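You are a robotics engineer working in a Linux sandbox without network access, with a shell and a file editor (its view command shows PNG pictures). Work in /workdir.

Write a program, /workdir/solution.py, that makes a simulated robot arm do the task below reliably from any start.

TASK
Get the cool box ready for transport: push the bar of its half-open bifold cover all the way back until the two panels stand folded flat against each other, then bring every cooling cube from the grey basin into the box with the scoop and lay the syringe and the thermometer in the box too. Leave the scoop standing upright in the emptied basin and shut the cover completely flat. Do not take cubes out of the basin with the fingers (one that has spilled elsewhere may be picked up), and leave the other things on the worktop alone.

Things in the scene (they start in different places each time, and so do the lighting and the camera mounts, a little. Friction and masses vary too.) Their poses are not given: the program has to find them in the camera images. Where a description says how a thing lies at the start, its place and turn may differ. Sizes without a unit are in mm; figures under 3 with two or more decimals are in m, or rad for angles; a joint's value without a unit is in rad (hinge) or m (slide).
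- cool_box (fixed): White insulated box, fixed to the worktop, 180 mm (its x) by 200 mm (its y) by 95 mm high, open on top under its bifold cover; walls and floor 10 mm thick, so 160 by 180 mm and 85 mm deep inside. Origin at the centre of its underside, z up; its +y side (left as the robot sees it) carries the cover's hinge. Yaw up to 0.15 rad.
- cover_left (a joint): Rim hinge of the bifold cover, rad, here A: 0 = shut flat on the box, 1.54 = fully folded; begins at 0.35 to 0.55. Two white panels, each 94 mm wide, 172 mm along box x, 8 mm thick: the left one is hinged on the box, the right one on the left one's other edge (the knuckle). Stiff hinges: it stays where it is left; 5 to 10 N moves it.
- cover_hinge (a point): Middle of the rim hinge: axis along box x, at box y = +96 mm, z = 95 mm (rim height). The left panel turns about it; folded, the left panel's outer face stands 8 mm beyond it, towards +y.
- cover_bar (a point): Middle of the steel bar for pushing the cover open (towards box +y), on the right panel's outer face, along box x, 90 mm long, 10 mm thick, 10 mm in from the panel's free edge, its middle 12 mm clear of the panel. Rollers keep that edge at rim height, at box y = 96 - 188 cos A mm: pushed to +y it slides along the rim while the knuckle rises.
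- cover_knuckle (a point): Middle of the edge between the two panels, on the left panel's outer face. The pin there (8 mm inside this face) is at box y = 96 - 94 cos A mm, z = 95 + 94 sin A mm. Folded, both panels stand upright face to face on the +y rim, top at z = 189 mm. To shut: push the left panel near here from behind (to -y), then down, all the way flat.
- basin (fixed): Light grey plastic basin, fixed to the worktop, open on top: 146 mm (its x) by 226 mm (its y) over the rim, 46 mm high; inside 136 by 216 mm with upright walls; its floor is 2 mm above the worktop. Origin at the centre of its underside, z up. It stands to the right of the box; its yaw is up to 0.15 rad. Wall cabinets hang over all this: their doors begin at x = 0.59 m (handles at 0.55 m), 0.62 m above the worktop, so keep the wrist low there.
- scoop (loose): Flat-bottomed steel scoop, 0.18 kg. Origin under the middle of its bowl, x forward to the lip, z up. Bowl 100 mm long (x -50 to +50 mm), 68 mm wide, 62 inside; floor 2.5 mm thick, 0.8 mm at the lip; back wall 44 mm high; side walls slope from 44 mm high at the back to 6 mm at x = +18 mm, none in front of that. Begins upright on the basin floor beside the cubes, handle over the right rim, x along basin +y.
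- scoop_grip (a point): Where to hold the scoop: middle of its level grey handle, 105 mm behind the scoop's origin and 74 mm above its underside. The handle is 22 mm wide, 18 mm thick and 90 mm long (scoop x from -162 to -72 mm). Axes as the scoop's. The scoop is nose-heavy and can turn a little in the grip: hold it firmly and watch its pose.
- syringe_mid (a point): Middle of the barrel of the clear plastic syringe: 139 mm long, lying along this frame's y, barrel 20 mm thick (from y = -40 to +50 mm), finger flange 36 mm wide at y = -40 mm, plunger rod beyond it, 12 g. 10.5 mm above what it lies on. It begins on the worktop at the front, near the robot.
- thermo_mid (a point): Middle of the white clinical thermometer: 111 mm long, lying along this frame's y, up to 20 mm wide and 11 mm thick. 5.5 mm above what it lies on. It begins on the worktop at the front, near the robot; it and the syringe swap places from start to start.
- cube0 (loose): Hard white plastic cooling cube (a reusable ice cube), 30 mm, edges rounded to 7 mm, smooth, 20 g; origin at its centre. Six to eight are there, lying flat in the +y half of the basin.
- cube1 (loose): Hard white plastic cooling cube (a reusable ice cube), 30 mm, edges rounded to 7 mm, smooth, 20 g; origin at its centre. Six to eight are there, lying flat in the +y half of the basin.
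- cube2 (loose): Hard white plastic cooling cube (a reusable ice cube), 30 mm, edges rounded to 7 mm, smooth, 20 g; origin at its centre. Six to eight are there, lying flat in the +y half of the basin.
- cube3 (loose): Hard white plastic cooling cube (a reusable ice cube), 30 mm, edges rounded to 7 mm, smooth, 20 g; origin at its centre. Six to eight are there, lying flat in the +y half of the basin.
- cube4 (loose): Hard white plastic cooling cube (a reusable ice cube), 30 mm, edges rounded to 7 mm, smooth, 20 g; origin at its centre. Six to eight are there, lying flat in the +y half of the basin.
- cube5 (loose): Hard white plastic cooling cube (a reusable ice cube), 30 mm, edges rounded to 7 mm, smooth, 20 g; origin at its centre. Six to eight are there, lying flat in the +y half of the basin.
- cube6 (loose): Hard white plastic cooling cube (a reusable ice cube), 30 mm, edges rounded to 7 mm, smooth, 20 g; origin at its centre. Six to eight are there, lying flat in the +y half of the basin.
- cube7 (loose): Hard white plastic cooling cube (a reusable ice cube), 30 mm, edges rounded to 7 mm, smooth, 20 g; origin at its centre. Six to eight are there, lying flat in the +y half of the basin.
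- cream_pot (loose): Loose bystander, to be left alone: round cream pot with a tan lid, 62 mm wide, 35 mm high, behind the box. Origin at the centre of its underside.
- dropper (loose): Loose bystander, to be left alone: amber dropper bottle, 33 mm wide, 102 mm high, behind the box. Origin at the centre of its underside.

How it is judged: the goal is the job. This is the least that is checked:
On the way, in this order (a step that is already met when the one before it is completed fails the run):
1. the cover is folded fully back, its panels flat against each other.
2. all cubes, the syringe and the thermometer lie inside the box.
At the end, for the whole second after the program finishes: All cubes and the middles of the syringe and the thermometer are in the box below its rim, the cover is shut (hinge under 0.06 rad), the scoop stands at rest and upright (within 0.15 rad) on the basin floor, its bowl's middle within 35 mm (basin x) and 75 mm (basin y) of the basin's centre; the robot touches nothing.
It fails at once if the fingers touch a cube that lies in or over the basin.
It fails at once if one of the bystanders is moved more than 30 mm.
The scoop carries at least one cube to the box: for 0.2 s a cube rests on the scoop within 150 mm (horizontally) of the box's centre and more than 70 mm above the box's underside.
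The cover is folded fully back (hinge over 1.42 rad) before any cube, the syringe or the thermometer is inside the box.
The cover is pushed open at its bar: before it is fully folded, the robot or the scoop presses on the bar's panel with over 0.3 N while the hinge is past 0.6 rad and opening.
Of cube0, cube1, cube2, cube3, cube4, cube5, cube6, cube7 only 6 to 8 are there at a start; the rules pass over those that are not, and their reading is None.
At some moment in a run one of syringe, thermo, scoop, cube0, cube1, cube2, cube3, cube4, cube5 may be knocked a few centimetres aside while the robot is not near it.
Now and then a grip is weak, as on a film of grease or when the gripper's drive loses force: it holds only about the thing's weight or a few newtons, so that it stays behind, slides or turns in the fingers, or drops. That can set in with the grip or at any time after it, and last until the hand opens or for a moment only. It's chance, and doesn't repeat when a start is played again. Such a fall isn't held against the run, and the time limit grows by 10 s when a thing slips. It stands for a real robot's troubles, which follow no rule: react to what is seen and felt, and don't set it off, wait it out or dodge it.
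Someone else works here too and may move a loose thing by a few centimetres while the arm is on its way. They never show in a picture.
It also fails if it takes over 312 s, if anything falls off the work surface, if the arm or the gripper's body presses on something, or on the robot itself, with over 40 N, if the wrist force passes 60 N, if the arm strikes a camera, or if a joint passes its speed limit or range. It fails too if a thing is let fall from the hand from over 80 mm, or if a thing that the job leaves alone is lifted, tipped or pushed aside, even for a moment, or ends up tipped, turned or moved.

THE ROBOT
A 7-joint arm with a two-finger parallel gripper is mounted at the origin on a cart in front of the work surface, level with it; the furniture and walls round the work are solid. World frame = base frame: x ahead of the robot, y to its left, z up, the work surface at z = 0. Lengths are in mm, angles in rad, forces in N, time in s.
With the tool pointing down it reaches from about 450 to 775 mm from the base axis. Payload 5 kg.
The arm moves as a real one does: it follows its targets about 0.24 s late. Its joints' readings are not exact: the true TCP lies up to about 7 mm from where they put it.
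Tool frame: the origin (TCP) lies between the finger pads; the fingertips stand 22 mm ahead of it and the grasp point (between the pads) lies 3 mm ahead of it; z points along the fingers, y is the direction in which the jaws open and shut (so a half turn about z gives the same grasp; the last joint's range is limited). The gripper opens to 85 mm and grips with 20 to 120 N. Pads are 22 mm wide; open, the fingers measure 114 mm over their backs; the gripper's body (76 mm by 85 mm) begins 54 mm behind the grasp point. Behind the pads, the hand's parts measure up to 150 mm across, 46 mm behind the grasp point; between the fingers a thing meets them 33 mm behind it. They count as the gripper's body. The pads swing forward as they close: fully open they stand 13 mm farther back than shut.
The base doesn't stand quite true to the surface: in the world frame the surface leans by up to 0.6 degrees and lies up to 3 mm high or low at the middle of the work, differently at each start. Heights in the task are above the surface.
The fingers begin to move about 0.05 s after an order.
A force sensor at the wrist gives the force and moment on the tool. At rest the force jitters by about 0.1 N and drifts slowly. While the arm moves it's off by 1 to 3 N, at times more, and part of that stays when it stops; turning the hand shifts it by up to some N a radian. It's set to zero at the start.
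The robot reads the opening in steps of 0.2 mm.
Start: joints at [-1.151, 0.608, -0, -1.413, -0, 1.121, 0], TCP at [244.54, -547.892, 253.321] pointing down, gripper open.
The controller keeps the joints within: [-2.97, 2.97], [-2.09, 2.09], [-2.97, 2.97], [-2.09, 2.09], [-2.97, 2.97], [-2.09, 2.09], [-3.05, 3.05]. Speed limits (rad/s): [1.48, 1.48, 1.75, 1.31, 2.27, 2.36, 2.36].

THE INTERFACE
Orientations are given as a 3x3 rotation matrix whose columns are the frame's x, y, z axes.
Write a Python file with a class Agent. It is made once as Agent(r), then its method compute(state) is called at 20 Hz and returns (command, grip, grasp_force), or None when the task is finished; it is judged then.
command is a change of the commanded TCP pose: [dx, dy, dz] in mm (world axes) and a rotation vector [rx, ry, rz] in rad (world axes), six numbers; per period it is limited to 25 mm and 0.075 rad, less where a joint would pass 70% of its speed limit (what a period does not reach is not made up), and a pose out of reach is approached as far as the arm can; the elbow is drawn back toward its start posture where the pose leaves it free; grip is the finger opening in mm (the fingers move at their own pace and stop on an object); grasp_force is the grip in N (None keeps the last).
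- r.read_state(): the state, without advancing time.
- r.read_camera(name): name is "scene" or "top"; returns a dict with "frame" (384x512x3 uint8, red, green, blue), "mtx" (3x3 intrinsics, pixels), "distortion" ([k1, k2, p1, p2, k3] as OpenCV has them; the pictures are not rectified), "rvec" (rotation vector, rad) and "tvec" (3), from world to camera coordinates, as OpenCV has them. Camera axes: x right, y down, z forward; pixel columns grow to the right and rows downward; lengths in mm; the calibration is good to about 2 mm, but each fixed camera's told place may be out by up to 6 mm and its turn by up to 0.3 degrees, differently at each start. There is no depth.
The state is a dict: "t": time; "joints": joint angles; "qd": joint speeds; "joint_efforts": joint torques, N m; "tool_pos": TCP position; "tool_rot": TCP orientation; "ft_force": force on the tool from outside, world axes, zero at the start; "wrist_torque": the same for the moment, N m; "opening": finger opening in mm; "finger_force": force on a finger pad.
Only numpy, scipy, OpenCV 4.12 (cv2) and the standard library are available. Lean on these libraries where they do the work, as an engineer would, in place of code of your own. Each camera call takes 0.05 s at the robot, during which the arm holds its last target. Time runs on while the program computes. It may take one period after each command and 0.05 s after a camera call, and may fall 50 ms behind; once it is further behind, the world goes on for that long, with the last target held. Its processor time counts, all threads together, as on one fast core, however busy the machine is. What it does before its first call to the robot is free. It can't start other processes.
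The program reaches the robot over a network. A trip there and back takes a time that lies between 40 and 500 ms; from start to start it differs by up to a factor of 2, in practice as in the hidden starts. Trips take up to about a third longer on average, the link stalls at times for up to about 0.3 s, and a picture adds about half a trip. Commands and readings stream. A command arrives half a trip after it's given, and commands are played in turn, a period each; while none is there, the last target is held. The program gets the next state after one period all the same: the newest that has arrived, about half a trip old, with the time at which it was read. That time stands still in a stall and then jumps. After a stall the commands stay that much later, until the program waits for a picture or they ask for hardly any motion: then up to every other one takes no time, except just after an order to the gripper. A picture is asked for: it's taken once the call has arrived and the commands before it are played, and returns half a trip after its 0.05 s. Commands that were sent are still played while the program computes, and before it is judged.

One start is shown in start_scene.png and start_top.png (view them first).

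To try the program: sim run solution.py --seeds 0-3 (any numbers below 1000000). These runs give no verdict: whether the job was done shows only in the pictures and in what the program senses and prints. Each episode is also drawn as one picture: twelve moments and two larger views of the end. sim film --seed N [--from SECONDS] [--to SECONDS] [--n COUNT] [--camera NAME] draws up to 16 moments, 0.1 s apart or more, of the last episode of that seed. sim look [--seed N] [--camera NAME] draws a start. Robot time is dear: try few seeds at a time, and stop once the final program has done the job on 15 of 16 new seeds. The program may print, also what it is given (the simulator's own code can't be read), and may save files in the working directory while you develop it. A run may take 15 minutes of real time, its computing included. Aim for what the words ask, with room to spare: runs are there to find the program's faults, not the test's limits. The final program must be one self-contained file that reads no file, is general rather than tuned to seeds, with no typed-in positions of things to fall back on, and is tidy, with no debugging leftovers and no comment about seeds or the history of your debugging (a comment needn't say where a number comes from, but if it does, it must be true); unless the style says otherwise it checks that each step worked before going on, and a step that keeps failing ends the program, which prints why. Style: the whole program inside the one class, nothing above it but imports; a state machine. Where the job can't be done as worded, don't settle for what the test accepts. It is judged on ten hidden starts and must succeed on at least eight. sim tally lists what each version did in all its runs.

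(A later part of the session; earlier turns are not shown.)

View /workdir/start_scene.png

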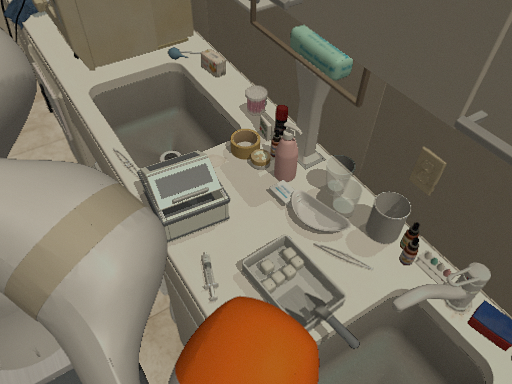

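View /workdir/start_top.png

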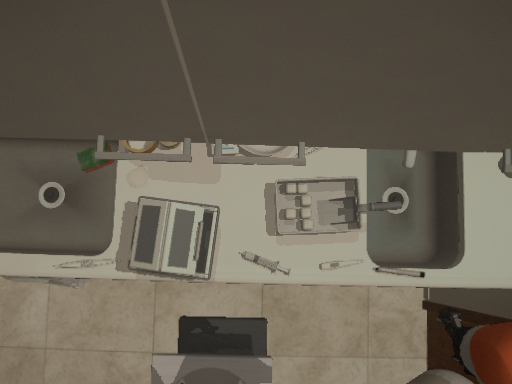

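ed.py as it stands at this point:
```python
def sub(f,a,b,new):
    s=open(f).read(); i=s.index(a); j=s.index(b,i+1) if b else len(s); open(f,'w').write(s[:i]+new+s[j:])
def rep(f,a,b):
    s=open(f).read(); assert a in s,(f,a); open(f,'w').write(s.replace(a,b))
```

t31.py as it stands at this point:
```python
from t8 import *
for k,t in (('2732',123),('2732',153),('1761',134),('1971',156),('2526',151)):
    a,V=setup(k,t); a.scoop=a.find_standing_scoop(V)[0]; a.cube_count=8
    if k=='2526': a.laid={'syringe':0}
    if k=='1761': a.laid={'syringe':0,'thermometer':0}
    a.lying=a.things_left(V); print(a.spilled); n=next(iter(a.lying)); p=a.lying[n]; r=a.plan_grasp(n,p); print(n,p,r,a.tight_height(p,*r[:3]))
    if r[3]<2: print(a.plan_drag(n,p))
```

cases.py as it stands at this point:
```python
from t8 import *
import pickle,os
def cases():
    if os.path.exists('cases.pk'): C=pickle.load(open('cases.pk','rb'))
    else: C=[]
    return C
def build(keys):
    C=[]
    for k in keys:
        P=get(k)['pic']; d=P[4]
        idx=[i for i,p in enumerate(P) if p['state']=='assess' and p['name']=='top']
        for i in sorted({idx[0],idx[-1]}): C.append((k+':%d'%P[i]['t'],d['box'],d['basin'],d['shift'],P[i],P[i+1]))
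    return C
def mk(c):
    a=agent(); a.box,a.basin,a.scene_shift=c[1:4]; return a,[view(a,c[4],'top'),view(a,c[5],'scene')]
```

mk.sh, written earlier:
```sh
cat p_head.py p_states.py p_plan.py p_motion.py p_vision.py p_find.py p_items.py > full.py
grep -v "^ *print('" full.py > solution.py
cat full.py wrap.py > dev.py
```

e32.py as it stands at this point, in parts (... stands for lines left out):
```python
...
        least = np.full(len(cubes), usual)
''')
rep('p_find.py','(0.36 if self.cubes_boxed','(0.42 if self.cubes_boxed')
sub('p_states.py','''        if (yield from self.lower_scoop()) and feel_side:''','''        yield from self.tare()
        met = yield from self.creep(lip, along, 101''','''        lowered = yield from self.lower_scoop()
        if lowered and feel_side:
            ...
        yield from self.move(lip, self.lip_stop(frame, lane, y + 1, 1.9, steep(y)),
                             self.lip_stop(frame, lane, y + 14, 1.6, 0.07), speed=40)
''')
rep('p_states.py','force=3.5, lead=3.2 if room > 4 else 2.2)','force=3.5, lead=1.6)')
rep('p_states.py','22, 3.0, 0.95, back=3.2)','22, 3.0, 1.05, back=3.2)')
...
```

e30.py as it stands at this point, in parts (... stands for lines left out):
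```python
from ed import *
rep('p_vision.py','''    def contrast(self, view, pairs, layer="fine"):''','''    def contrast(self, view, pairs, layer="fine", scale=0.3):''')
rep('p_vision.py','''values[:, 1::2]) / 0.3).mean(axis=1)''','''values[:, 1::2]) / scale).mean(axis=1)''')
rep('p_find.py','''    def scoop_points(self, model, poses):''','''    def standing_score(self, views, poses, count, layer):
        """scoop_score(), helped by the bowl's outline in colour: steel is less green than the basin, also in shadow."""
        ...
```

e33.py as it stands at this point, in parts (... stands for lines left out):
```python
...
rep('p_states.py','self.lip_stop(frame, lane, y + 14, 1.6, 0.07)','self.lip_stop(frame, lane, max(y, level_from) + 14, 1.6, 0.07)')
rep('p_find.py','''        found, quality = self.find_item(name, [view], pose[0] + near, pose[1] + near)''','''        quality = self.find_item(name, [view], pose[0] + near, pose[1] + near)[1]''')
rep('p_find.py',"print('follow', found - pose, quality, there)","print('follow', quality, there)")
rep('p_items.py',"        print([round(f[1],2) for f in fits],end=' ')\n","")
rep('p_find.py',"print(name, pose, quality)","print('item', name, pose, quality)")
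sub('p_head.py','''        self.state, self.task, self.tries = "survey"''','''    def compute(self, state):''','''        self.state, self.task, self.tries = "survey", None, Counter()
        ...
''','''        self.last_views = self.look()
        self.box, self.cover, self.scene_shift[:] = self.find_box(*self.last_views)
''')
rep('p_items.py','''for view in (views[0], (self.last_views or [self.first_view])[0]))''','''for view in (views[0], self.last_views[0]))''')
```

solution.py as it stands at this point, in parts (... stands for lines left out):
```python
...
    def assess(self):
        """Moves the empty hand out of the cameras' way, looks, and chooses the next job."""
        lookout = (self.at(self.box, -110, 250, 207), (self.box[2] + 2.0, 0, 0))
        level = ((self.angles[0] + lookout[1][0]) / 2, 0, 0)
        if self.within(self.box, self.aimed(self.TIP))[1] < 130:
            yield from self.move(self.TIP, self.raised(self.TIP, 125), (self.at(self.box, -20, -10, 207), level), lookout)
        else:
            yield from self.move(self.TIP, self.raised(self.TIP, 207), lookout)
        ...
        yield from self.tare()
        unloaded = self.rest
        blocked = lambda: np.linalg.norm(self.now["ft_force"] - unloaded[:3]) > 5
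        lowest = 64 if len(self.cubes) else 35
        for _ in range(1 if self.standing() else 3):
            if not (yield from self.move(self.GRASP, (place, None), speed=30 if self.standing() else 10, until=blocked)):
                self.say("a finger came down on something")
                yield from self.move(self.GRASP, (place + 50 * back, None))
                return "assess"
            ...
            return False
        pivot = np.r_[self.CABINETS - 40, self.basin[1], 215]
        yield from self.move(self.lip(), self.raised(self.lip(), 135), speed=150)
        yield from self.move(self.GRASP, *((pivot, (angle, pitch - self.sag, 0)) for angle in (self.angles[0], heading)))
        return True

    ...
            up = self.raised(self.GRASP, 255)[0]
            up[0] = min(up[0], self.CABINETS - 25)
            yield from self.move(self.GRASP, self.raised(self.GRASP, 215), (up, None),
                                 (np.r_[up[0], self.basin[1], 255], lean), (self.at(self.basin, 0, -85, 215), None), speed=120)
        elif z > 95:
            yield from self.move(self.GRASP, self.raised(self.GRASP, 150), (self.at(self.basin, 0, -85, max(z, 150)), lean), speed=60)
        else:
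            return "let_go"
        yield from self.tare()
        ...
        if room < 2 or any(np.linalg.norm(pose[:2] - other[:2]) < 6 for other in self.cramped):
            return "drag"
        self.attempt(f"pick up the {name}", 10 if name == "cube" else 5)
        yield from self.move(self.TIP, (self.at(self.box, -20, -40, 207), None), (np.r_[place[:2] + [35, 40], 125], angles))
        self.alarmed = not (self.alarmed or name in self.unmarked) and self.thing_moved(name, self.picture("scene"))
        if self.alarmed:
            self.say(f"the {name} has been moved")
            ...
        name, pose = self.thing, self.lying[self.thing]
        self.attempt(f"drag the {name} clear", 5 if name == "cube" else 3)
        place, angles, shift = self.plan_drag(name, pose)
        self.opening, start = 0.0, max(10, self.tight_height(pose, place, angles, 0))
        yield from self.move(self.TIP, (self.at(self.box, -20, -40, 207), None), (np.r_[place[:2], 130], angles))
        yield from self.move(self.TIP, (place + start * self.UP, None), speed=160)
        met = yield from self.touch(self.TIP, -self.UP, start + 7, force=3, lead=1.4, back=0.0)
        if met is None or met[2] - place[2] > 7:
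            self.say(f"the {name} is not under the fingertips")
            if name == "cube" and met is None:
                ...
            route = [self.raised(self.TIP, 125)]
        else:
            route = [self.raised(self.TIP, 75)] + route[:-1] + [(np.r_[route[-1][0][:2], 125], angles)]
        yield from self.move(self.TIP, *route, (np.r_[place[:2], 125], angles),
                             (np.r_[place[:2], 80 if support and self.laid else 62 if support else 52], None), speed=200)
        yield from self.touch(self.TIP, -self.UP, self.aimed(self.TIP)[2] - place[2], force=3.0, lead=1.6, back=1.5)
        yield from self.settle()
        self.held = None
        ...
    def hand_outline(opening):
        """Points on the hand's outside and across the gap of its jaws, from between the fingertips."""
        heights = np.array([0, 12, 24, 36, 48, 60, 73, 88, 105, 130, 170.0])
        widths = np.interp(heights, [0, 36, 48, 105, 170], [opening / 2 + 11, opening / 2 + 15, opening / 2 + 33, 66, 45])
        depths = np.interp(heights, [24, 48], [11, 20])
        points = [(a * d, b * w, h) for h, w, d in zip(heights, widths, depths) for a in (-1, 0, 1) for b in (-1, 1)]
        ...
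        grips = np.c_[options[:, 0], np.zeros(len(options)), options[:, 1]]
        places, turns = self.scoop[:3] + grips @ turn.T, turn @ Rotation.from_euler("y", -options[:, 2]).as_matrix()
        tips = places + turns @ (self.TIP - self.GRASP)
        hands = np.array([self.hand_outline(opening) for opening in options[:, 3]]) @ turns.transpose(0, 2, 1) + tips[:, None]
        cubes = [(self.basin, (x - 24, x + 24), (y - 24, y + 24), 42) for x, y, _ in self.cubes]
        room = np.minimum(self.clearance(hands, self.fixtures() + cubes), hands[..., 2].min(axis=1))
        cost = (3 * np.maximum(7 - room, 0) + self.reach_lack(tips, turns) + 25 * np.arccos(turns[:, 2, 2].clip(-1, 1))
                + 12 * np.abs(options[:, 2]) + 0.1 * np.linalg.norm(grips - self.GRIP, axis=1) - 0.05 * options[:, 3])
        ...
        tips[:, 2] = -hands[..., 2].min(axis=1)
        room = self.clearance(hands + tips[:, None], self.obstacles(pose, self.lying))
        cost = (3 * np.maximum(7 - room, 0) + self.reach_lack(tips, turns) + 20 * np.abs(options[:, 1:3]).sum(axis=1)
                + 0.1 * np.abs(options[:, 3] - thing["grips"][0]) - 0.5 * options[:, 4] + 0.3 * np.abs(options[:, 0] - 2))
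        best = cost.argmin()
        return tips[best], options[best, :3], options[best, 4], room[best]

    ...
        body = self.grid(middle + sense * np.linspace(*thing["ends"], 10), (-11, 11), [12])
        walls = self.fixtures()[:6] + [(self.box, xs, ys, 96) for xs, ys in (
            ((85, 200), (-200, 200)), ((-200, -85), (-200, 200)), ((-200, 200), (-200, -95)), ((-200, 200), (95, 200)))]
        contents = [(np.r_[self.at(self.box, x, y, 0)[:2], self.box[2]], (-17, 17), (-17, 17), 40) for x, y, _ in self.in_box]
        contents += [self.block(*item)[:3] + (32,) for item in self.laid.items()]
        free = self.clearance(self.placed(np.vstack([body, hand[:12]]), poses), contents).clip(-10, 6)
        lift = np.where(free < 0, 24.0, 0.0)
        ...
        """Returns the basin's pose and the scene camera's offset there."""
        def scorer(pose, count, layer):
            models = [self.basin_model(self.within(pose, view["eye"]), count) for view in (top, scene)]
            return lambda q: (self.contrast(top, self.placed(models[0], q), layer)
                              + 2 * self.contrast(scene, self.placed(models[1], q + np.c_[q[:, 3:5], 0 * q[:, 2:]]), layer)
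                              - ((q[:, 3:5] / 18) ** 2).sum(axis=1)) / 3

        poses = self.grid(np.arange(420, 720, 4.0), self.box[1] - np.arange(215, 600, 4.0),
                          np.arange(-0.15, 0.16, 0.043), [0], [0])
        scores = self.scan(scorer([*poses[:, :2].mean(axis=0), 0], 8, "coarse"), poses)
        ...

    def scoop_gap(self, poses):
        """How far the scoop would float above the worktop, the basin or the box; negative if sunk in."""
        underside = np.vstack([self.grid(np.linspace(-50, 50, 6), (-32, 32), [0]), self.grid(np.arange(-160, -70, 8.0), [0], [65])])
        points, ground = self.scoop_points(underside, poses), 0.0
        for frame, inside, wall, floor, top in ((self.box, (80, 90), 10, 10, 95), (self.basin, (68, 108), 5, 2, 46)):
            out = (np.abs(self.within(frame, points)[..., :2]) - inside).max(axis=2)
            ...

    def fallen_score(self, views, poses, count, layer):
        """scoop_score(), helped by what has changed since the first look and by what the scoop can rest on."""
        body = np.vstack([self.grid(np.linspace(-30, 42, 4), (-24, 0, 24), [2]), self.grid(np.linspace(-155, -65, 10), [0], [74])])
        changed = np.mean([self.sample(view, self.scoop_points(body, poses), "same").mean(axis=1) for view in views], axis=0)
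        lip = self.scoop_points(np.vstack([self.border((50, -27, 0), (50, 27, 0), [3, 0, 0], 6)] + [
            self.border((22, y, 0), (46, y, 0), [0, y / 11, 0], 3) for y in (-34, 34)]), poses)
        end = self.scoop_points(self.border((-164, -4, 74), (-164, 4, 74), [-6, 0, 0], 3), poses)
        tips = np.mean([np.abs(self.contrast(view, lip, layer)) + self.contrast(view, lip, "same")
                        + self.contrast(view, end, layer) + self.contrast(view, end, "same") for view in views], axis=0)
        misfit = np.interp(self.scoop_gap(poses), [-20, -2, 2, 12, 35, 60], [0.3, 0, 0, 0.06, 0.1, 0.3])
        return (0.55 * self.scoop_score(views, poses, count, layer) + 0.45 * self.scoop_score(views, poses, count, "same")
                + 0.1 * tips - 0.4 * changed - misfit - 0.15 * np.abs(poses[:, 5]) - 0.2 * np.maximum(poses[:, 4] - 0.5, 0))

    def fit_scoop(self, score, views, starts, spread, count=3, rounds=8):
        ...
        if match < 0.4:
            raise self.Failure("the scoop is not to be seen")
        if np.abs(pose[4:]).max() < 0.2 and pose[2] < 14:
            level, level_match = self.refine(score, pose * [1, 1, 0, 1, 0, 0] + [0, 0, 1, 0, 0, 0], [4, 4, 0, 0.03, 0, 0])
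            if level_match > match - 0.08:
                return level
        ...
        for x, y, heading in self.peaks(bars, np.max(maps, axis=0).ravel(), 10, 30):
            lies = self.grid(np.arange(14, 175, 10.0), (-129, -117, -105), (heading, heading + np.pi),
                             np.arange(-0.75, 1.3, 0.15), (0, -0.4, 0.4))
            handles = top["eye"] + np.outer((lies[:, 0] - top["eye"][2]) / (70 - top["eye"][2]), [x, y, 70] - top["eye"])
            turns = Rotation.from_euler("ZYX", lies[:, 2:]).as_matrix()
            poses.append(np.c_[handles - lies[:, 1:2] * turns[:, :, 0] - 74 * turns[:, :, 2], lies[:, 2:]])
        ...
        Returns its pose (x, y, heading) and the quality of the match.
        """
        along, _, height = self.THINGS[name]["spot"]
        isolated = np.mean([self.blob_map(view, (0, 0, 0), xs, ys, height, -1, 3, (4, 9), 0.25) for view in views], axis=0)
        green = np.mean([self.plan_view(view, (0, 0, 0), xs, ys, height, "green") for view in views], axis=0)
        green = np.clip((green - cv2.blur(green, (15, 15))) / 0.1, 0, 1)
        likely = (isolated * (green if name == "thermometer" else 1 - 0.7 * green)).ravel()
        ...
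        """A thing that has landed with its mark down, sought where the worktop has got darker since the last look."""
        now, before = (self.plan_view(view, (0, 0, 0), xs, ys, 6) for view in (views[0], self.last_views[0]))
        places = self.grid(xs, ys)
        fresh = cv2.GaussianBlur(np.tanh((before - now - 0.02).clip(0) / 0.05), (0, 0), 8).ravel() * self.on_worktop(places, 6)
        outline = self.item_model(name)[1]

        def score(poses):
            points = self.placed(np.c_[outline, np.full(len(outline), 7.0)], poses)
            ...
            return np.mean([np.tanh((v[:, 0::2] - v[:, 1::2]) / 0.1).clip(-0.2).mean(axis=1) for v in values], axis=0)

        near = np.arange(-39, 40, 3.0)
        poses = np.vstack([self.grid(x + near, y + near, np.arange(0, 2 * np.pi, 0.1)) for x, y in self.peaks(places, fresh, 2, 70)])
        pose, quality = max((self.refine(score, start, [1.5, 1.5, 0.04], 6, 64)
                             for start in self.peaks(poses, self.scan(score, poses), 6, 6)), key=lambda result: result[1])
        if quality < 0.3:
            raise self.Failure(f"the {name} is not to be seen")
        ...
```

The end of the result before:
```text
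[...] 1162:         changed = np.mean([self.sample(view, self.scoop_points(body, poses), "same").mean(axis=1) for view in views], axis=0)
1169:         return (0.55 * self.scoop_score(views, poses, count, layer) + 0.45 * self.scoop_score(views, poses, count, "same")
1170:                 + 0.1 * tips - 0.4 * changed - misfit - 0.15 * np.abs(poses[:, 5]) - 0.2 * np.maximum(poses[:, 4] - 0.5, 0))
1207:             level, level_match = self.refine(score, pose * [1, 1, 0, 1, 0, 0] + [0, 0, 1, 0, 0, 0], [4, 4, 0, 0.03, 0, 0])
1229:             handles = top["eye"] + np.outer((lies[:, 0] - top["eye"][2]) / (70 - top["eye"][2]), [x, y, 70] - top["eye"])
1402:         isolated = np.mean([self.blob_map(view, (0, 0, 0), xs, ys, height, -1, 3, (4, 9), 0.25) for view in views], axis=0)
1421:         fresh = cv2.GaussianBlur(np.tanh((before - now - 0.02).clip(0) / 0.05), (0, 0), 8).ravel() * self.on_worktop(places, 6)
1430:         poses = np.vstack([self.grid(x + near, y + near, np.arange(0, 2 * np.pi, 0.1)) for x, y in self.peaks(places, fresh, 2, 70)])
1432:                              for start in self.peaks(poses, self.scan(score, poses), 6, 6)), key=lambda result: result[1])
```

```bash
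cd /workdir && export OMP_NUM_THREADS=1; cat > e35.py <<'E'
from ed import *
S,P,V,F,I='p_states.py','p_plan.py','p_vision.py','p_find.py','p_items.py'
rep(S,'0.0, max(10, self.tight_height','0.0, max(14, self.tight_height')
rep(S,'if met is None or met[2] - place[2] > 7:','if met is None or met[2] - place[2] > 11:')
rep(S,'''        level = ((self.angles[0] + lookout[1][0]) / 2, 0, 0)
''','''        over_box = (self.at(self.box, -20, -10, 207), ((self.angles[0] + lookout[1][0]) / 2, 0, 0))
''')
rep(S,'(self.at(self.box, -20, -10, 207), level), lookout)','over_box, lookout)')
rep(S,'''        lowest = 64 if len(self.cubes) else 35
        for _ in range(1 if self.standing() else 3):
            if not (yield from self.move(self.GRASP, (place, None), speed=30 if self.standing() else 10, until=blocked)):''','''        lowest = 64 if len(self.cubes) else 35
        depths, speed = (1, 30) if self.standing() else (3, 10)
        for _ in range(depths):
            if not (yield from self.move(self.GRASP, (place, None), speed=speed, until=blocked)):''')
rep(S,'''        yield from self.move(self.GRASP, *((pivot, (angle, pitch - self.sag, 0)) for angle in (self.angles[0], heading)))''','''        yield from self.move(self.GRASP, (pivot, (self.angles[0], pitch - self.sag, 0)),
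                             (pivot, (heading, pitch - self.sag, 0)))''')
rep(S,'''                                 (np.r_[up[0], self.basin[1], 255], lean), (self.at(self.basin, 0, -85, 215), None), speed=120)''','''                                 (np.r_[up[0], self.basin[1], 255], lean), (self.at(self.basin, 0, -85, 215), None),
                                 speed=120)''')
rep(S,'''self.raised(self.GRASP, 150), (self.at(self.basin, 0, -85, max(z, 150)), lean), speed=60)''','''self.raised(self.GRASP, 150),
                                 (self.at(self.basin, 0, -85, max(z, 150)), lean), speed=60)''')
rep(S,'''(self.at(self.box, -20, -40, 207), None), (np.r_[place[:2] + [35, 40], 125], angles))''','''(self.at(self.box, -20, -40, 207), None),
                             (np.r_[place[:2] + [35, 40], 125], angles))''')
rep(S,'''        yield from self.move(self.TIP, *route, (np.r_[place[:2], 125], angles),
                             (np.r_[place[:2], 80 if support and self.laid else 62 if support else 52], None), speed=200)
        yield from self.touch(self.TIP, -self.UP, self.aimed(self.TIP)[2] - place[2],''','''        start = (80 if self.laid else 62) if support else 52
        yield from self.move(self.TIP, *route, (np.r_[place[:2], 125], angles), (np.r_[place[:2], start], None),
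                             speed=200)
        yield from self.touch(self.TIP, -self.UP, start - place[2],''')
rep(P,'[opening / 2 + 11, opening / 2 + 15, opening / 2 + 33, 66, 45])','np.r_[opening / 2 + np.array([11, 15, 33]), 66, 45])')
rep(P,'''options[:, 3]]) @ turns.transpose(0, 2, 1) + tips[:, None]
''','''options[:, 3]]) @ turns.transpose(0, 2, 1)
        hands += tips[:, None]
''')
rep(P,'''thing["grips"][0]) - 0.5 * options[:, 4] + 0.3''','''thing["grips"][0]) - 0.5 * options[:, 4]
                + 0.3''')
rep(P,'''(-17, 17), (-17, 17), 40) for x, y, _ in self.in_box]''','''(-17, 17), (-17, 17), 40)
                    for x, y, _ in self.in_box]''')
sub(V,'''            return lambda q: (self.contrast(top, self.placed(models[0]''','''        poses = self.grid(np.arange(420, 720''','''            shifted = lambda q: np.c_[q[:, :2] + q[:, 3:5], q[:, 2]]
            return lambda q: (self.contrast(top, self.placed(models[0], q), layer)
                              + 2 * self.contrast(scene, self.placed(models[1], shifted(q)), layer)
                              - ((q[:, 3:5] / 18) ** 2).sum(axis=1)) / 3

''')
rep(F,'(-32, 32), [0]), self.grid(np.arange(-160','(-32, 32), [0]),\n                               self.grid(np.arange(-160')
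rep(F,'''(-24, 0, 24), [2]), self.grid(np.linspace(-155, -65, 10), [0], [74])])
        changed = np.mean([self.sample(view, self.scoop_points(body, poses), "same").mean(axis=1) for view in views], axis=0)''','''(-24, 0, 24), [2]),
                          self.grid(np.linspace(-155, -65, 10), [0], [74])])
        unchanged = np.mean([self.sample(view, self.scoop_points(body, poses), "same") for view in views], axis=(0, 2))''')
rep(F,'''        return (0.55 * self.scoop_score(views, poses, count, layer) + 0.45 * self.scoop_score(views, poses, count, "same")
                + 0.1 * tips - 0.4 * changed - misfit - 0.15 * np.abs(poses[:, 5]) - 0.2 * np.maximum(poses[:, 4] - 0.5, 0))''','''        misfit += 0.15 * np.abs(poses[:, 5]) + 0.2 * np.maximum(poses[:, 4] - 0.5, 0)
        return (0.55 * self.scoop_score(views, poses, count, layer)
                + 0.45 * self.scoop_score(views, poses, count, "same") + 0.1 * tips - 0.4 * unchanged - misfit)''')
rep(F,'pose * [1, 1, 0, 1, 0, 0] + [0, 0, 1, 0, 0, 0],','[*pose[:2], 1, pose[3], 0, 0],')
rep(F,'''            handles = top["eye"] + np.outer((lies[:, 0] - top["eye"][2]) / (70 - top["eye"][2]), [x, y, 70] - top["eye"])''','''            ray = [x, y, 70] - top["eye"]
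            handles = top["eye"] + np.outer((lies[:, 0] - top["eye"][2]) / ray[2], ray)''')
rep(I,'(4, 9), 0.25) for view in views], axis=0)','(4, 9), 0.25)\n                            for view in views], axis=0)')
rep(I,'''(0, 0), 8).ravel() * self.on_worktop(places, 6)
''','''(0, 0), 8).ravel()
        fresh *= self.on_worktop(places, 6)
''')
rep(I,'0.1)) for x, y in self.peaks(places, fresh, 2, 70)])','0.1))\n                           for x, y in self.peaks(places, fresh, 2, 70)])')
rep(I,'''        pose, quality = max((self.refine(score, start, [1.5, 1.5, 0.04], 6, 64)
                             for start in self.peaks(poses, self.scan(score, poses), 6, 6)), key=lambda result: result[1])''','''        fits = [self.refine(score, start, [1.5, 1.5, 0.04], 6, 64)
                for start in self.peaks(poses, self.scan(score, poses), 6, 6)]
        pose, quality = max(fits, key=lambda result: result[1])''')
E
python3 e35.py; python3 - <<'E'
s=open('/workdir/p_items.py').read().rstrip()+'\n'; open('/workdir/p_items.py','w').write(s)
E
sh mk.sh; python3 -m pyflakes solution.py; awk 'length>120{print FNR": "$0}' solution.py; python3 t31.py | grep -v item | head -5; python3 t8.py 2728:68 2732:70 1967:100; python3 - <<'E'
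from cases import *
for c in cases()[5:8]:
    a,V=mk(c); a.basin=None; a.scene_shift=c[3].copy(); a.scene_shift[1]=a.scene_shift[0]; print(c[2],a.find_basin(*V)[0])
a,V=setup('2141',100); a.last_views=a.first_views; xs, ys = np.arange(330, 720, 2.0), np.arange(a.basin[1] - 230, a.box[1] + 160, 2.0)
a.find_by_outline('syringe',V,xs,ys)
E
sed -n 195,590p solution.py
```

```text
1096:                               + 2 * self.contrast(scene, self.placed(models[1], q + np.c_[q[:, 3:5], 0 * q[:, 2:]]), layer)
1161:         underside = np.vstack([self.grid(np.linspace(-50, 50, 6), (-32, 32), [0]), self.grid(np.arange(-160, -70, 8.0), [0], [65])])
1170:         body = np.vstack([self.grid(np.linspace(-30, 42, 4), (-24, 0, 24), [2]), self.grid(np.linspace(-155, -65, 10), [0], [74])])
1171:         changed = np.mean([self.sample(view, self.scoop_points(body, poses), "same").mean(axis=1) for view in views], axis=0)
1178:         return (0.55 * self.scoop_score(views, poses, count, layer) + 0.45 * self.scoop_score(views, poses, count, "same")
1179:                 + 0.1 * tips - 0.4 * changed - misfit - 0.15 * np.abs(poses[:, 5]) - 0.2 * np.maximum(poses[:, 4] - 0.5, 0))
1216:             level, level_match = self.refine(score, pose * [1, 1, 0, 1, 0, 0] + [0, 0, 1, 0, 0, 0], [4, 4, 0, 0.03, 0, 0])
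1238:             handles = top["eye"] + np.outer((lies[:, 0] - top["eye"][2]) / (70 - top["eye"][2]), [x, y, 70] - top["eye"])
1411:         isolated = np.mean([self.blob_map(view, (0, 0, 0), xs, ys, height, -1, 3, (4, 9), 0.25) for view in views], axis=0)
1430:         fresh = cv2.GaussianBlur(np.tanh((before - now - 0.02).clip(0) / 0.05), (0, 0), 8).ravel() * self.on_worktop(places, 6)
1439:         poses = np.vstack([self.grid(x + near, y + near, np.arange(0, 2 * np.pi, 0.1)) for x, y in self.peaks(places, fresh, 2, 70)])
1441:                              for start in self.peaks(poses, self.scan(score, poses), 6, 6)), key=lambda result: result[1])
stray 0.6756295 [554.     4.69   0.  ]
[array([553.79,   4.89,   0.  ]), array([396.26,  22.49,   0.  ]), array([467.96,  21.32,   0.  ]), array([442.53,  12.67,   0.  ])]
room 1.4212368508607227
cube [396.26  22.49   0.  ] (array([396.26,  22.49,  15.11]), array([ 2.36, -0.44, -0.3 ]), np.float64(56.0), np.float64(1.4212368508607227)) 70.0
drag [ 1.57 -0.12  0.12  0.    0.  ] 6.937360562671003 [-11.48 -27.72   0.  ]
2728:68
scoop quality 0.4476188123226166 0.47801674733231136
fallen [551.1   93.64  18.36   1.54   0.13  -0.06] 0.7688801900657802 [0.02] [-0.36]
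[551.1   93.64  18.36   1.54   0.13  -0.06] 8.0
scoop grasp [-138.   74.    0.   60.] 17.781017532442007
[ 1.54  0.13 -0.06]
2732:70
scoop quality 0.35330384969711304 0.3054702024761028
fallen [502.87 -29.53   7.9    1.65  -0.07  -0.  ] 1.1054627345404942 [0.05] [4.53]
level [503.44 -29.48   1.     1.65   0.     0.  ] 1.0745508670806885
[503.44 -29.48   1.     1.65   0.     0.  ] 8.6
scoop grasp [-95.  74.   0.  80.] 9.999999999999993
[1.65 0.   0.  ]
1967:100
scoop quality 0.2922097146511078 0.2658899443810185
fallen [476.25 116.83  52.69   1.7   -0.17  -0.02] 1.0763748416905115 [0.12] [8.34]
[476.25 116.83  52.69   1.7   -0.17  -0.02] 8.5
scoop grasp [-115.    74.    -0.2   60. ] 14.840766382106494
[ 1.69  0.03 -0.02]
basin [ 584.57 -203.82    0.07   -0.57    1.89] [0.67, 0.31, 0.67, 0.67]
[ 584.2  -203.6     0.07] [ 584.57 -203.82    0.07]
basin [ 524.92 -207.29    0.05   -0.22    1.51] [0.4, 0.37, 0.21, 0.26]
[ 524.91 -207.26    0.05] [ 524.92 -207.29    0.05]
basin [ 560.69 -264.77    0.14   -0.09   -1.42] [0.79, 0.81, 0.44, 0.79]
[ 560.71 -264.75    0.14] [ 560.69 -264.77    0.14]
outline [ 509.98 -328.95    4.55] 0.6618210077285767

    def shut_cover(self):
        """Pushes the left panel over from behind with the fingertips, then presses it flat."""
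        self.attempt("shut the cover", 3)
        edge, angles = np.array([-11.0, 0, -22.0]), (self.box[2] + np.pi / 2, 0, 0)

        def panel(angle, clear=0.0):
            c, s = np.cos(angle), np.sin(angle)
            return self.at(self.box, 0, 96 - 78 * c + (8 + clear) * s, 95 + 78 * s + (8 + clear) * c), angles

        self.opening = 0.0
        start = min(self.cover + 0.15, 1.6)
        yield from self.move(edge, (np.r_[panel(start, 12)[0][:2], 207], angles), panel(start, 8))
        yield from self.move(edge, *map(panel, np.linspace(start, 0.13, 14)), speed=40)
        yield from self.settle()
        self.rest = np.zeros(6)
        met = yield from self.creep(self.TIP, -self.UP, 18, 15, 1.1, back=5)
        self.shut = met is not None and met[2] < 106
        self.cover = 0.0
        return "assess"

    # ---------------------------------------------------------------- states: deciding

    def assess(self):
        """Moves the empty hand out of the cameras' way, looks, and chooses the next job."""
        lookout = (self.at(self.box, -110, 250, 207), (self.box[2] + 2.0, 0, 0))
        over_box = (self.at(self.box, -20, -10, 207), ((self.angles[0] + lookout[1][0]) / 2, 0, 0))
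        if self.within(self.box, self.aimed(self.TIP))[1] < 130:
            yield from self.move(self.TIP, self.raised(self.TIP, 125), over_box, lookout)
        else:
            yield from self.move(self.TIP, self.raised(self.TIP, 207), lookout)
        yield from self.wait(0.3)
        views = self.look()
        if self.basin is None:
            self.basin, self.scene_shift[1] = self.find_basin(*views)
            self.first_views, (self.first_scoop, self.first_quality) = views, self.find_standing_scoop(views)
        self.compare(views)
        self.cover = self.find_cover(views)
        self.scoop = self.find_scoop(views)
        self.cubes = self.cubes_in_basin(views, self.scoop)
        self.cube_count = max(self.cube_count, len(self.cubes))
        self.laden = len(self.cubes_on_scoop(views)) > 0
        if self.tries["shut the cover"]:
            if not (self.shut and self.cover < 0.15):
                return "shut_cover"
            if not self.parked():
                return "take_scoop"
            self.say("the box is packed and shut")
            return "done"
        if self.cover < 1.42:
            raise self.Failure("the cover does not stand folded")
        if len(self.cubes) or self.laden or not (self.put_away and self.parked()):
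            return "take_scoop"
        self.in_box = self.cubes_in_box(views)
        if not self.laid:
            self.cubes_boxed = max(self.cubes_boxed, len(self.in_box))
        self.lying, self.last_views = self.things_left(views), views
        if not self.lying:
            return "shut_cover"
        self.thing = next(iter(self.lying))
        return "pick"

    def standing(self):
        """Whether the scoop stood flat on the basin's floor or the worktop when it was last seen."""
        return self.scoop[2] < 5 and np.abs(self.scoop[4:]).max() < 0.05

    def parked(self):
        x, y, _ = self.within(self.basin, self.scoop[:3])
        return abs(x) < 30 and abs(y) < 68 and self.standing()

    def recover(self):
        """Stops, eases off, and goes on according to what the hand still holds."""
        self.attempt("recover from slips and bumps", 8)
        force = self.now["ft_force"]
        if np.linalg.norm(force) > 10:
            back = self.sensed(self.GRASP) + 4 * force / np.linalg.norm(force)
            yield from self.move(self.GRASP, (back, None), speed=300)
        yield from self.settle()
        if self.basin is None:
            raise self.Failure("something is in the way at the box")
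        if self.held == "scoop" and self.now["opening"] > 15:
            return "set_down"
        if self.held and self.now["opening"] > 5:
            return "lay"
        if self.held and self.held != "scoop":
            self.lost[self.held] = self.aimed(self.TIP)
        return "let_go"

    def let_go(self):
        self.held = None
        yield from self.jaws(self.now["opening"] + 22)
        return "assess"

    # ---------------------------------------------------------------- states: the scoop

    def lip(self, sag=None):
        """The scoop's lip as a point of the hand."""
        return self.GRASP + self.turn(0, self.sag if sag is None else sag) @ (self.LIP - self.grip)

    def lip_stop(self, frame, x, y, z, pitch):
        """A stop for the lip, with the scoop along the frame's y."""
        return self.at(frame, x, y, z), (frame[2] + np.pi / 2, pitch - self.sag, 0)

    def nose_weight(self):
        """The moment of the scoop about the grip at the last tare, N m, less what the hand's lean accounts for."""
        turn = self.turn(*self.angles)
        return self.rest[3:] @ turn[:, 1] - self.LEAN_MOMENT * turn[2, 0] - self.moment_zero

    def droops(self):
        """Whether the scoop hangs far down from the grip."""
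        expected = self.level_weight * np.cos(self.angles[1]) - 0.11 * self.sag
        if self.nose_weight() < expected - 0.055 or self.now["finger_force"] < 40:
            self.say("the scoop hangs loose in the grip")
            return True
        return False

    def take_scoop(self):
        self.attempt("take the scoop", 8)
        place, angles, self.opening, self.grip, self.sag = self.plan_scoop_grasp()
        aside = np.r_[place[:2] + [45, 55], min(place[2] + 70, 215)]
        yield from self.move(self.GRASP, (self.at(self.box, -20, -40, 226), None), (aside, angles))
        self.alarmed = not self.alarmed and self.scoop_moved(self.picture("scene"))
        if self.alarmed:
            self.say("the scoop has been moved")
            return "assess"
        back = self.turn(*angles) @ self.UP
        yield from self.move(self.GRASP, (place + 58 * back, None), (place + 34 * back, None), speed=150)
        yield from self.tare()
        unloaded = self.rest
        blocked = lambda: np.linalg.norm(self.now["ft_force"] - unloaded[:3]) > 5
        lowest = 64 if len(self.cubes) else 35
        depths, speed = (1, 30) if self.standing() else (3, 10)
        for _ in range(depths):
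            if not (yield from self.move(self.GRASP, (place, None), speed=speed, until=blocked)):
                self.say("a finger came down on something")
                yield from self.move(self.GRASP, (place + 50 * back, None))
                return "assess"
            yield from self.settle()
            yield from self.grasp(120.0)
            if self.now["opening"] > 15 or place[2] < lowest + 5:
                break
            yield from self.jaws(50.0)
            place = np.r_[place[:2], max(place[2] - 24, lowest)]
        if not 15 < self.now["opening"] < 27:
            self.say("the scoop's handle is not between the fingers")
            return "let_go"
        yield from self.move(self.GRASP, (place + 10 * self.UP, None), speed=50)
        yield from self.tare()
        self.moment_zero = unloaded[3:] @ self.turn(*angles)[:, 1] - self.HAND_MOMENT * self.turn(*angles)[2, 0]
        self.level_weight = min(self.nose_weight(), 0.14)
        if self.now["opening"] < 15 or self.standing() and self.level_weight < 0.07:
            self.say("the scoop is not held firmly")
            yield from self.move(self.GRASP, (place, None), speed=20, until=blocked)
            return "let_go"
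        self.held, self.fruitless, self.put_away = "scoop", 0, False
        if not self.standing():
            return "set_down"
        return "pour" if self.laden else "load" if len(self.cubes) else "review_basin"

    def swing_to(self, heading, pitch):
        """If the scoop points far from a heading, turns it there about the hand, well short of the cabinets."""
        if abs(self.angles[0] - heading) < 0.8:
            return False
        pivot = np.r_[self.CABINETS - 40, self.basin[1], 215]
        yield from self.move(self.lip(), self.raised(self.lip(), 135), speed=150)
        yield from self.move(self.GRASP, (pivot, (self.angles[0], pitch - self.sag, 0)),
                             (pivot, (heading, pitch - self.sag, 0)))
        return True

    def carry_to_basin(self, stop):
        """Brings the scoop's lip to a stop above the basin."""
        lip = self.lip()
        if (yield from self.swing_to(stop[1][0], 0.0)):
            yield from self.move(lip, (np.r_[stop[0][:2], 135], None), stop, speed=150)
        elif np.all(np.abs(self.within(self.basin, self.aimed(lip))[:2]) < (70, 112)):
            yield from self.move(lip, self.raised(lip, stop[0][2]), stop, speed=150)
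        else:
            yield from self.move(lip, self.raised(lip, 135), self.lip_stop(self.box, 0, -125, 135, 0.35), stop)
        yield from self.tare()

    def lower_scoop(self):
        """Lowers the lip to just above the basin's floor, or to just above what it meets; True for the floor."""
        lip = self.lip()
        if (yield from self.move(lip, (np.r_[self.aimed(lip)[:2], 14], None), speed=40,
                                 until=lambda: self.resistance(lip, -self.UP) > 1.8)):
            return True
        yield self.command(lip, self.sensed(lip) + 6 * self.UP)
        return False

    def feel_floor(self):
        """Sets the lip on the basin's floor and learns from its height how the scoop has turned in the grip."""
        met = yield from self.touch(self.lip(), -self.UP, 40, force=1.1, lead=2.8, back=0.0)
        if met is None:
            return False
        sags = np.linspace(-0.4, 0.7, 56)
        drops = [(self.turn(*self.angles) @ (self.lip() - self.lip(sag)))[2] for sag in sags]
        sag = np.interp(met[2] - 1.7, drops, sags)
        if abs(sag - self.sag) > 0.28 or abs(sag) > 0.35:
            return False
        self.sag = sag
        return True

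    def load(self):
        """Slides the lip along the basin's floor to the end wall, under the cubes, and tips the scoop back."""
        self.attempt("scoop up the cubes", 10)
        self.fruitless += 1
        frame, lane, entry, level_from = self.plan_stroke()
        across, along = self.turn(frame[2])[:, :2].T
        steep = lambda y: max(np.arctan2(48, y + 100), 0.4)
        feel_side = not self.side_felt and abs(lane) > 26
        x = 25 * np.sign(lane) if feel_side else lane
        yield from self.carry_to_basin(self.lip_stop(frame, x, entry, 62, steep(entry)))
        if self.droops():
            return "set_down"
        lowered = yield from self.lower_scoop()
        if lowered and feel_side:
            met = yield from self.touch(self.lip(), np.sign(lane) * across, 18, force=1.0, back=1.5)
            error = np.inf if met is None else self.within(frame, met)[0] - 34.2 * np.sign(lane)
            if abs(error) < 7:
                self.bias[1] += across * error
                self.side_felt = True
            yield from self.move(self.lip(), (self.at(frame, lane, entry, 14), None), speed=30)
        far_back = entry < level_from - 8
        if lowered and far_back:
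            sweep = np.r_[np.arange(entry, level_from, 8.0), level_from + 4, level_from]
            yield from self.move(self.lip(), *(self.lip_stop(frame, lane, y, 14, steep(y)) for y in sweep), speed=40)
        if far_back and not lowered or not (yield from self.feel_floor()):
            self.say("the scoop's lip does not meet the floor where it should")
            return "review_basin"
        lip = self.lip()
        y = self.within(frame, self.aimed(lip))[1]
        yield from self.move(lip, self.lip_stop(frame, lane, y + 1, 1.9, steep(y)),
                             self.lip_stop(frame, lane, max(y, level_from) + 14, 1.6, 0.07), speed=40)
        yield from self.tare()
        met = yield from self.creep(lip, along, 101 - self.within(frame, self.aimed(lip))[1], 9, 7.0, back=2)
        if met is None:
            met = yield from self.creep(lip, along, 22, 4, 2.2, back=1.5)
        if met is None:
            self.say("the scoop has slid back in the grip")
            return "let_go"
        end = self.within(frame, met)[1]
        if end > 92:
            self.grip, end = self.grip + [end - 108.7, 0, 0], 108.7
        lip = self.lip()
        yield from self.move(lip, *(self.lip_stop(frame, lane, end - 2.5, z, pitch)
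                                    for z, pitch in ((8, 0.04), (23, -0.09), (48, -0.3))), speed=50, spin=0.8)
        yield from self.move(lip, self.lip_stop(frame, 0.7 * lane, end - 25, 80, -0.32), speed=100)
        yield from self.tare()
        swept = np.abs(self.cubes[:, 0] - lane * np.cos(frame[2] - self.basin[2])) < 46
        self.unswept = self.cubes[~swept]
        return "set_down" if self.droops() else "pour"

    def pour(self):
        """Lowers the bowl into the box and lets the cubes slide off, each load in another place."""
        x, y = ((36, 46), (-36, 46), (0, 26))[min(self.tries["pour"], 2)]
        self.attempt("pour", 10)
        lip, stop = self.lip(), lambda *pose: self.lip_stop(self.box, x, *pose)
        yield from self.swing_to(self.box[2] + np.pi / 2, -0.28)
        near = self.within(self.box, self.aimed(lip))[1] > -150
        yield from self.move(lip, self.raised(lip, 105), self.raised(lip, 155) if near else stop(-140, 155, -0.28),
                             stop(y, 155, -0.28), speed=180)
        yield from self.move(lip, stop(y, 108, -0.08), speed=100)
        height = 54.0
        if not (yield from self.move(lip, stop(y, height, 0.08), speed=60, until=lambda: self.now["ft_force"][2] > 4)):
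            height = self.sensed(lip)[2] + 12
            yield from self.move(lip, (np.r_[self.aimed(lip)[:2], height], None))
        yield from self.move(lip, stop(y - 2, height - 2, 0.4), stop(y - 20, height, 0.68), speed=80, spin=0.9)
        yield from self.wait(0.4)
        yield from self.move(lip, stop(y - 28, 100, 0.62), stop(y - 28, 135, 0.35), speed=150)
        return "review_basin"

    def review_basin(self):
        """Looks into the basin while the scoop is over the box."""
        lip = self.lip()
        if (yield from self.swing_to(self.box[2] + np.pi / 2, 0.0)) or self.within(self.box, self.aimed(lip))[1] < -100:
            yield from self.move(lip, self.raised(lip, 135), self.lip_stop(self.box, 0, 20, 135, 0.35))
        count, self.cubes = len(self.cubes), self.cubes_in_basin(self.look())
        yield from self.tare()
        if len(self.cubes) < count:
            self.fruitless = 0
        if self.droops() or self.fruitless >= 2:
            return "set_down"
        return "load" if len(self.cubes) else "park_scoop"

    def park_scoop(self):
        """Stands the scoop on the floor of the emptied basin."""
        yield from self.carry_to_basin(self.lip_stop(self.basin, 0, 35, 62, 0.2))
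        if self.droops():
            return "set_down"
        yield from self.lower_scoop()
        if (yield from self.feel_floor()):
            yield from self.move(self.lip(), self.lip_stop(self.basin, 0, 30, 2.2, 0.015), speed=30)
            yield from self.settle()
            self.put_away = True
        return "let_go"

    def set_down(self):
        """Puts the scoop into the basin, however it hangs in the grip, so that it can be gripped afresh."""
        lean = (self.basin[2] + np.pi / 2, -0.2, 0)
        x, y, z = self.within(self.basin, self.aimed(self.GRASP))
        if abs(x) > 70 or abs(y) > 165 or abs(self.angles[0] - lean[0]) > 0.6 or not self.standing():
            up = self.raised(self.GRASP, 255)[0]
            up[0] = min(up[0], self.CABINETS - 25)
            yield from self.move(self.GRASP, self.raised(self.GRASP, 215), (up, None),
                                 (np.r_[up[0], self.basin[1], 255], lean), (self.at(self.basin, 0, -85, 215), None),
                                 speed=120)
        elif z > 95:
            yield from self.move(self.GRASP, self.raised(self.GRASP, 150),
                                 (self.at(self.basin, 0, -85, max(z, 150)), lean), speed=60)
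        else:
            return "let_go"
        yield from self.tare()
        pushed = lambda limit: lambda: np.linalg.norm(self.now["ft_force"] - self.rest[:3]) > limit
        if not (yield from self.move(self.GRASP, (self.at(self.basin, 0, -95, 140), None), speed=25, until=pushed(3))):
            yield self.command(self.GRASP, self.sensed(self.GRASP))
        rest = self.at(self.basin, 0, self.grip[0] - 42, 82), (lean[0], -0.1, 0)
        if not (yield from self.move(self.GRASP, rest, speed=18, until=pushed(8))):
            yield self.command(self.GRASP, self.sensed(self.GRASP))
        return "let_go"

    # ---------------------------------------------------------------- states: things taken with the fingers

    def pick(self):
        name, pose = self.thing, self.lying[self.thing]
        place, angles, self.opening, room = self.plan_grasp(name, pose)
        if room < 2 or any(np.linalg.norm(pose[:2] - other[:2]) < 6 for other in self.cramped):
            return "drag"
        self.attempt(f"pick up the {name}", 10 if name == "cube" else 5)
        yield from self.move(self.TIP, (self.at(self.box, -20, -40, 207), None),
                             (np.r_[place[:2] + [35, 40], 125], angles))
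        self.alarmed = not (self.alarmed or name in self.unmarked) and self.thing_moved(name, self.picture("scene"))
        if self.alarmed:
            self.say(f"the {name} has been moved")
            return "assess"
        start = max(self.THINGS[name]["height"] + 8, self.tight_height(pose, place, angles, self.opening))
        yield from self.move(self.TIP, (np.r_[place[:2], 110], None), (place + start * self.UP, None), speed=160)
        met = yield from self.touch(self.TIP, -self.UP, start - 9, force=3.5, lead=1.6)
        if met is None and name != "cube":
            met = yield from self.creep(self.TIP, -self.UP, 22, 3.0, 1.05, back=3.2)
            if met is None:
                raise self.Failure("the worktop is not where it should be")
        if met is not None and met[2] - place[2] > 7.5:
            self.say(f"a finger came down on something beside the {name}")
            self.cramped.append(pose)
            return "assess"
        yield from self.settle()
        yield from self.grasp(30.0)
        if abs(self.now["opening"] - self.THINGS[name]["width"]) > 9:
            self.say(f"the {name} is not between the fingers")
            if name == "cube" and self.now["opening"] < 5:
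                self.blanks.append(pose)
            return "let_go"
        middle = self.within(np.r_[place[:2], angles[0]], np.r_[pose[:2], 0])[0]
        self.held, self.hold = name, (middle, np.sign(np.cos(pose[2] - angles[0])), place[2] + 9 * (name == "cube"))
        return "lay"

    def drag(self):
        """Presses the shut fingertips on a thing that lies against something, and pulls it clear."""
        name, pose = self.thing, self.lying[self.thing]
        self.attempt(f"drag the {name} clear", 5 if name == "cube" else 3)
        place, angles, shift = self.plan_drag(name, pose)
        self.opening, start = 0.0, max(14, self.tight_height(pose, place, angles, 0))
        yield from self.move(self.TIP, (self.at(self.box, -20, -40, 207), None), (np.r_[place[:2], 130], angles))
        yield from self.move(self.TIP, (place + start * self.UP, None), speed=160)
        met = yield from self.touch(self.TIP, -self.UP, start + 7, force=3, lead=1.4, back=0.0)
        if met is None or met[2] - place[2] > 11:
            self.say(f"the {name} is not under the fingertips")
            if name == "cube" and met is None:
                self.blanks.append(pose)
            return "assess"
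        read = 0.0
        for share in np.r_[np.zeros(20), np.linspace(0, 1, 45), np.ones(8)]:
            if self.now["t"] > read:
                read = self.now["t"]
                met[2] += 0.002 * (self.now["ft_force"][2] - self.rest[2] - 8)
            yield self.command(self.TIP, met + share * shift)
        return "assess"

    def lay(self):
        """Carries the thing round the basin to a free place in the box and sets it down."""
        name = self.held
        place, angles, pose, support = self.plan_placing(name)
        route = [(np.r_[corner, 75], None) for corner in self.way_round_basin(self.aimed(self.TIP))]
        if not route:
            route = [self.raised(self.TIP, 125)]
        else:
            route = [self.raised(self.TIP, 75)] + route[:-1] + [(np.r_[route[-1][0][:2], 125], angles)]
        start = (80 if self.laid else 62) if support else 52
        yield from self.move(self.TIP, *route, (np.r_[place[:2], 125], angles), (np.r_[place[:2], start], None),
                             speed=200)
        yield from self.touch(self.TIP, -self.UP, start - place[2], force=3.0, lead=1.6, back=1.5)
        yield from self.settle()
        self.held = None
        yield from self.jaws(self.now["opening"] + 12)
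        if name != "cube":
            self.laid[name] = pose
Traceback (most recent call last):
  File "/workdir/e35.py", line 38, in <module>
    sub(V,'''            return lambda q: (self.contrast(top, self.placed(models[0]''','''        poses = self.grid(np.arange(420, 720''','''            shifted = lambda q: np.c_[q[:, :2] + q[:, 3:5], q[:, 2]]
    ~~~^^^^^^^^^^^^^^^^^^^^^^^^^^^^^^^^^^^^^^^^^^^^^^^^^^^^^^^^^^^^^^^^^^^^^^^^^^^^^^^^^^^^^^^^^^^^^^^^^^^^^^^^^^^^^^^^^^^^^^^^^^^^^^^^^^^^^^^^^^^^^^^^^^^^^^^^^^^^^^^^^^^^^^^^^^^^^^^^^^^^^^^^^^^^^^^^^^^^^^^^^^
  File "/workdir/ed.py", line 2, in sub
    s=open(f).read(); i=s.index(a); j=s.index(b,i+1) if b else len(s); open(f,'w').write(s[:i]+new+s[j:])
                        ~~~~~~~^^^
ValueError: substring not found
```

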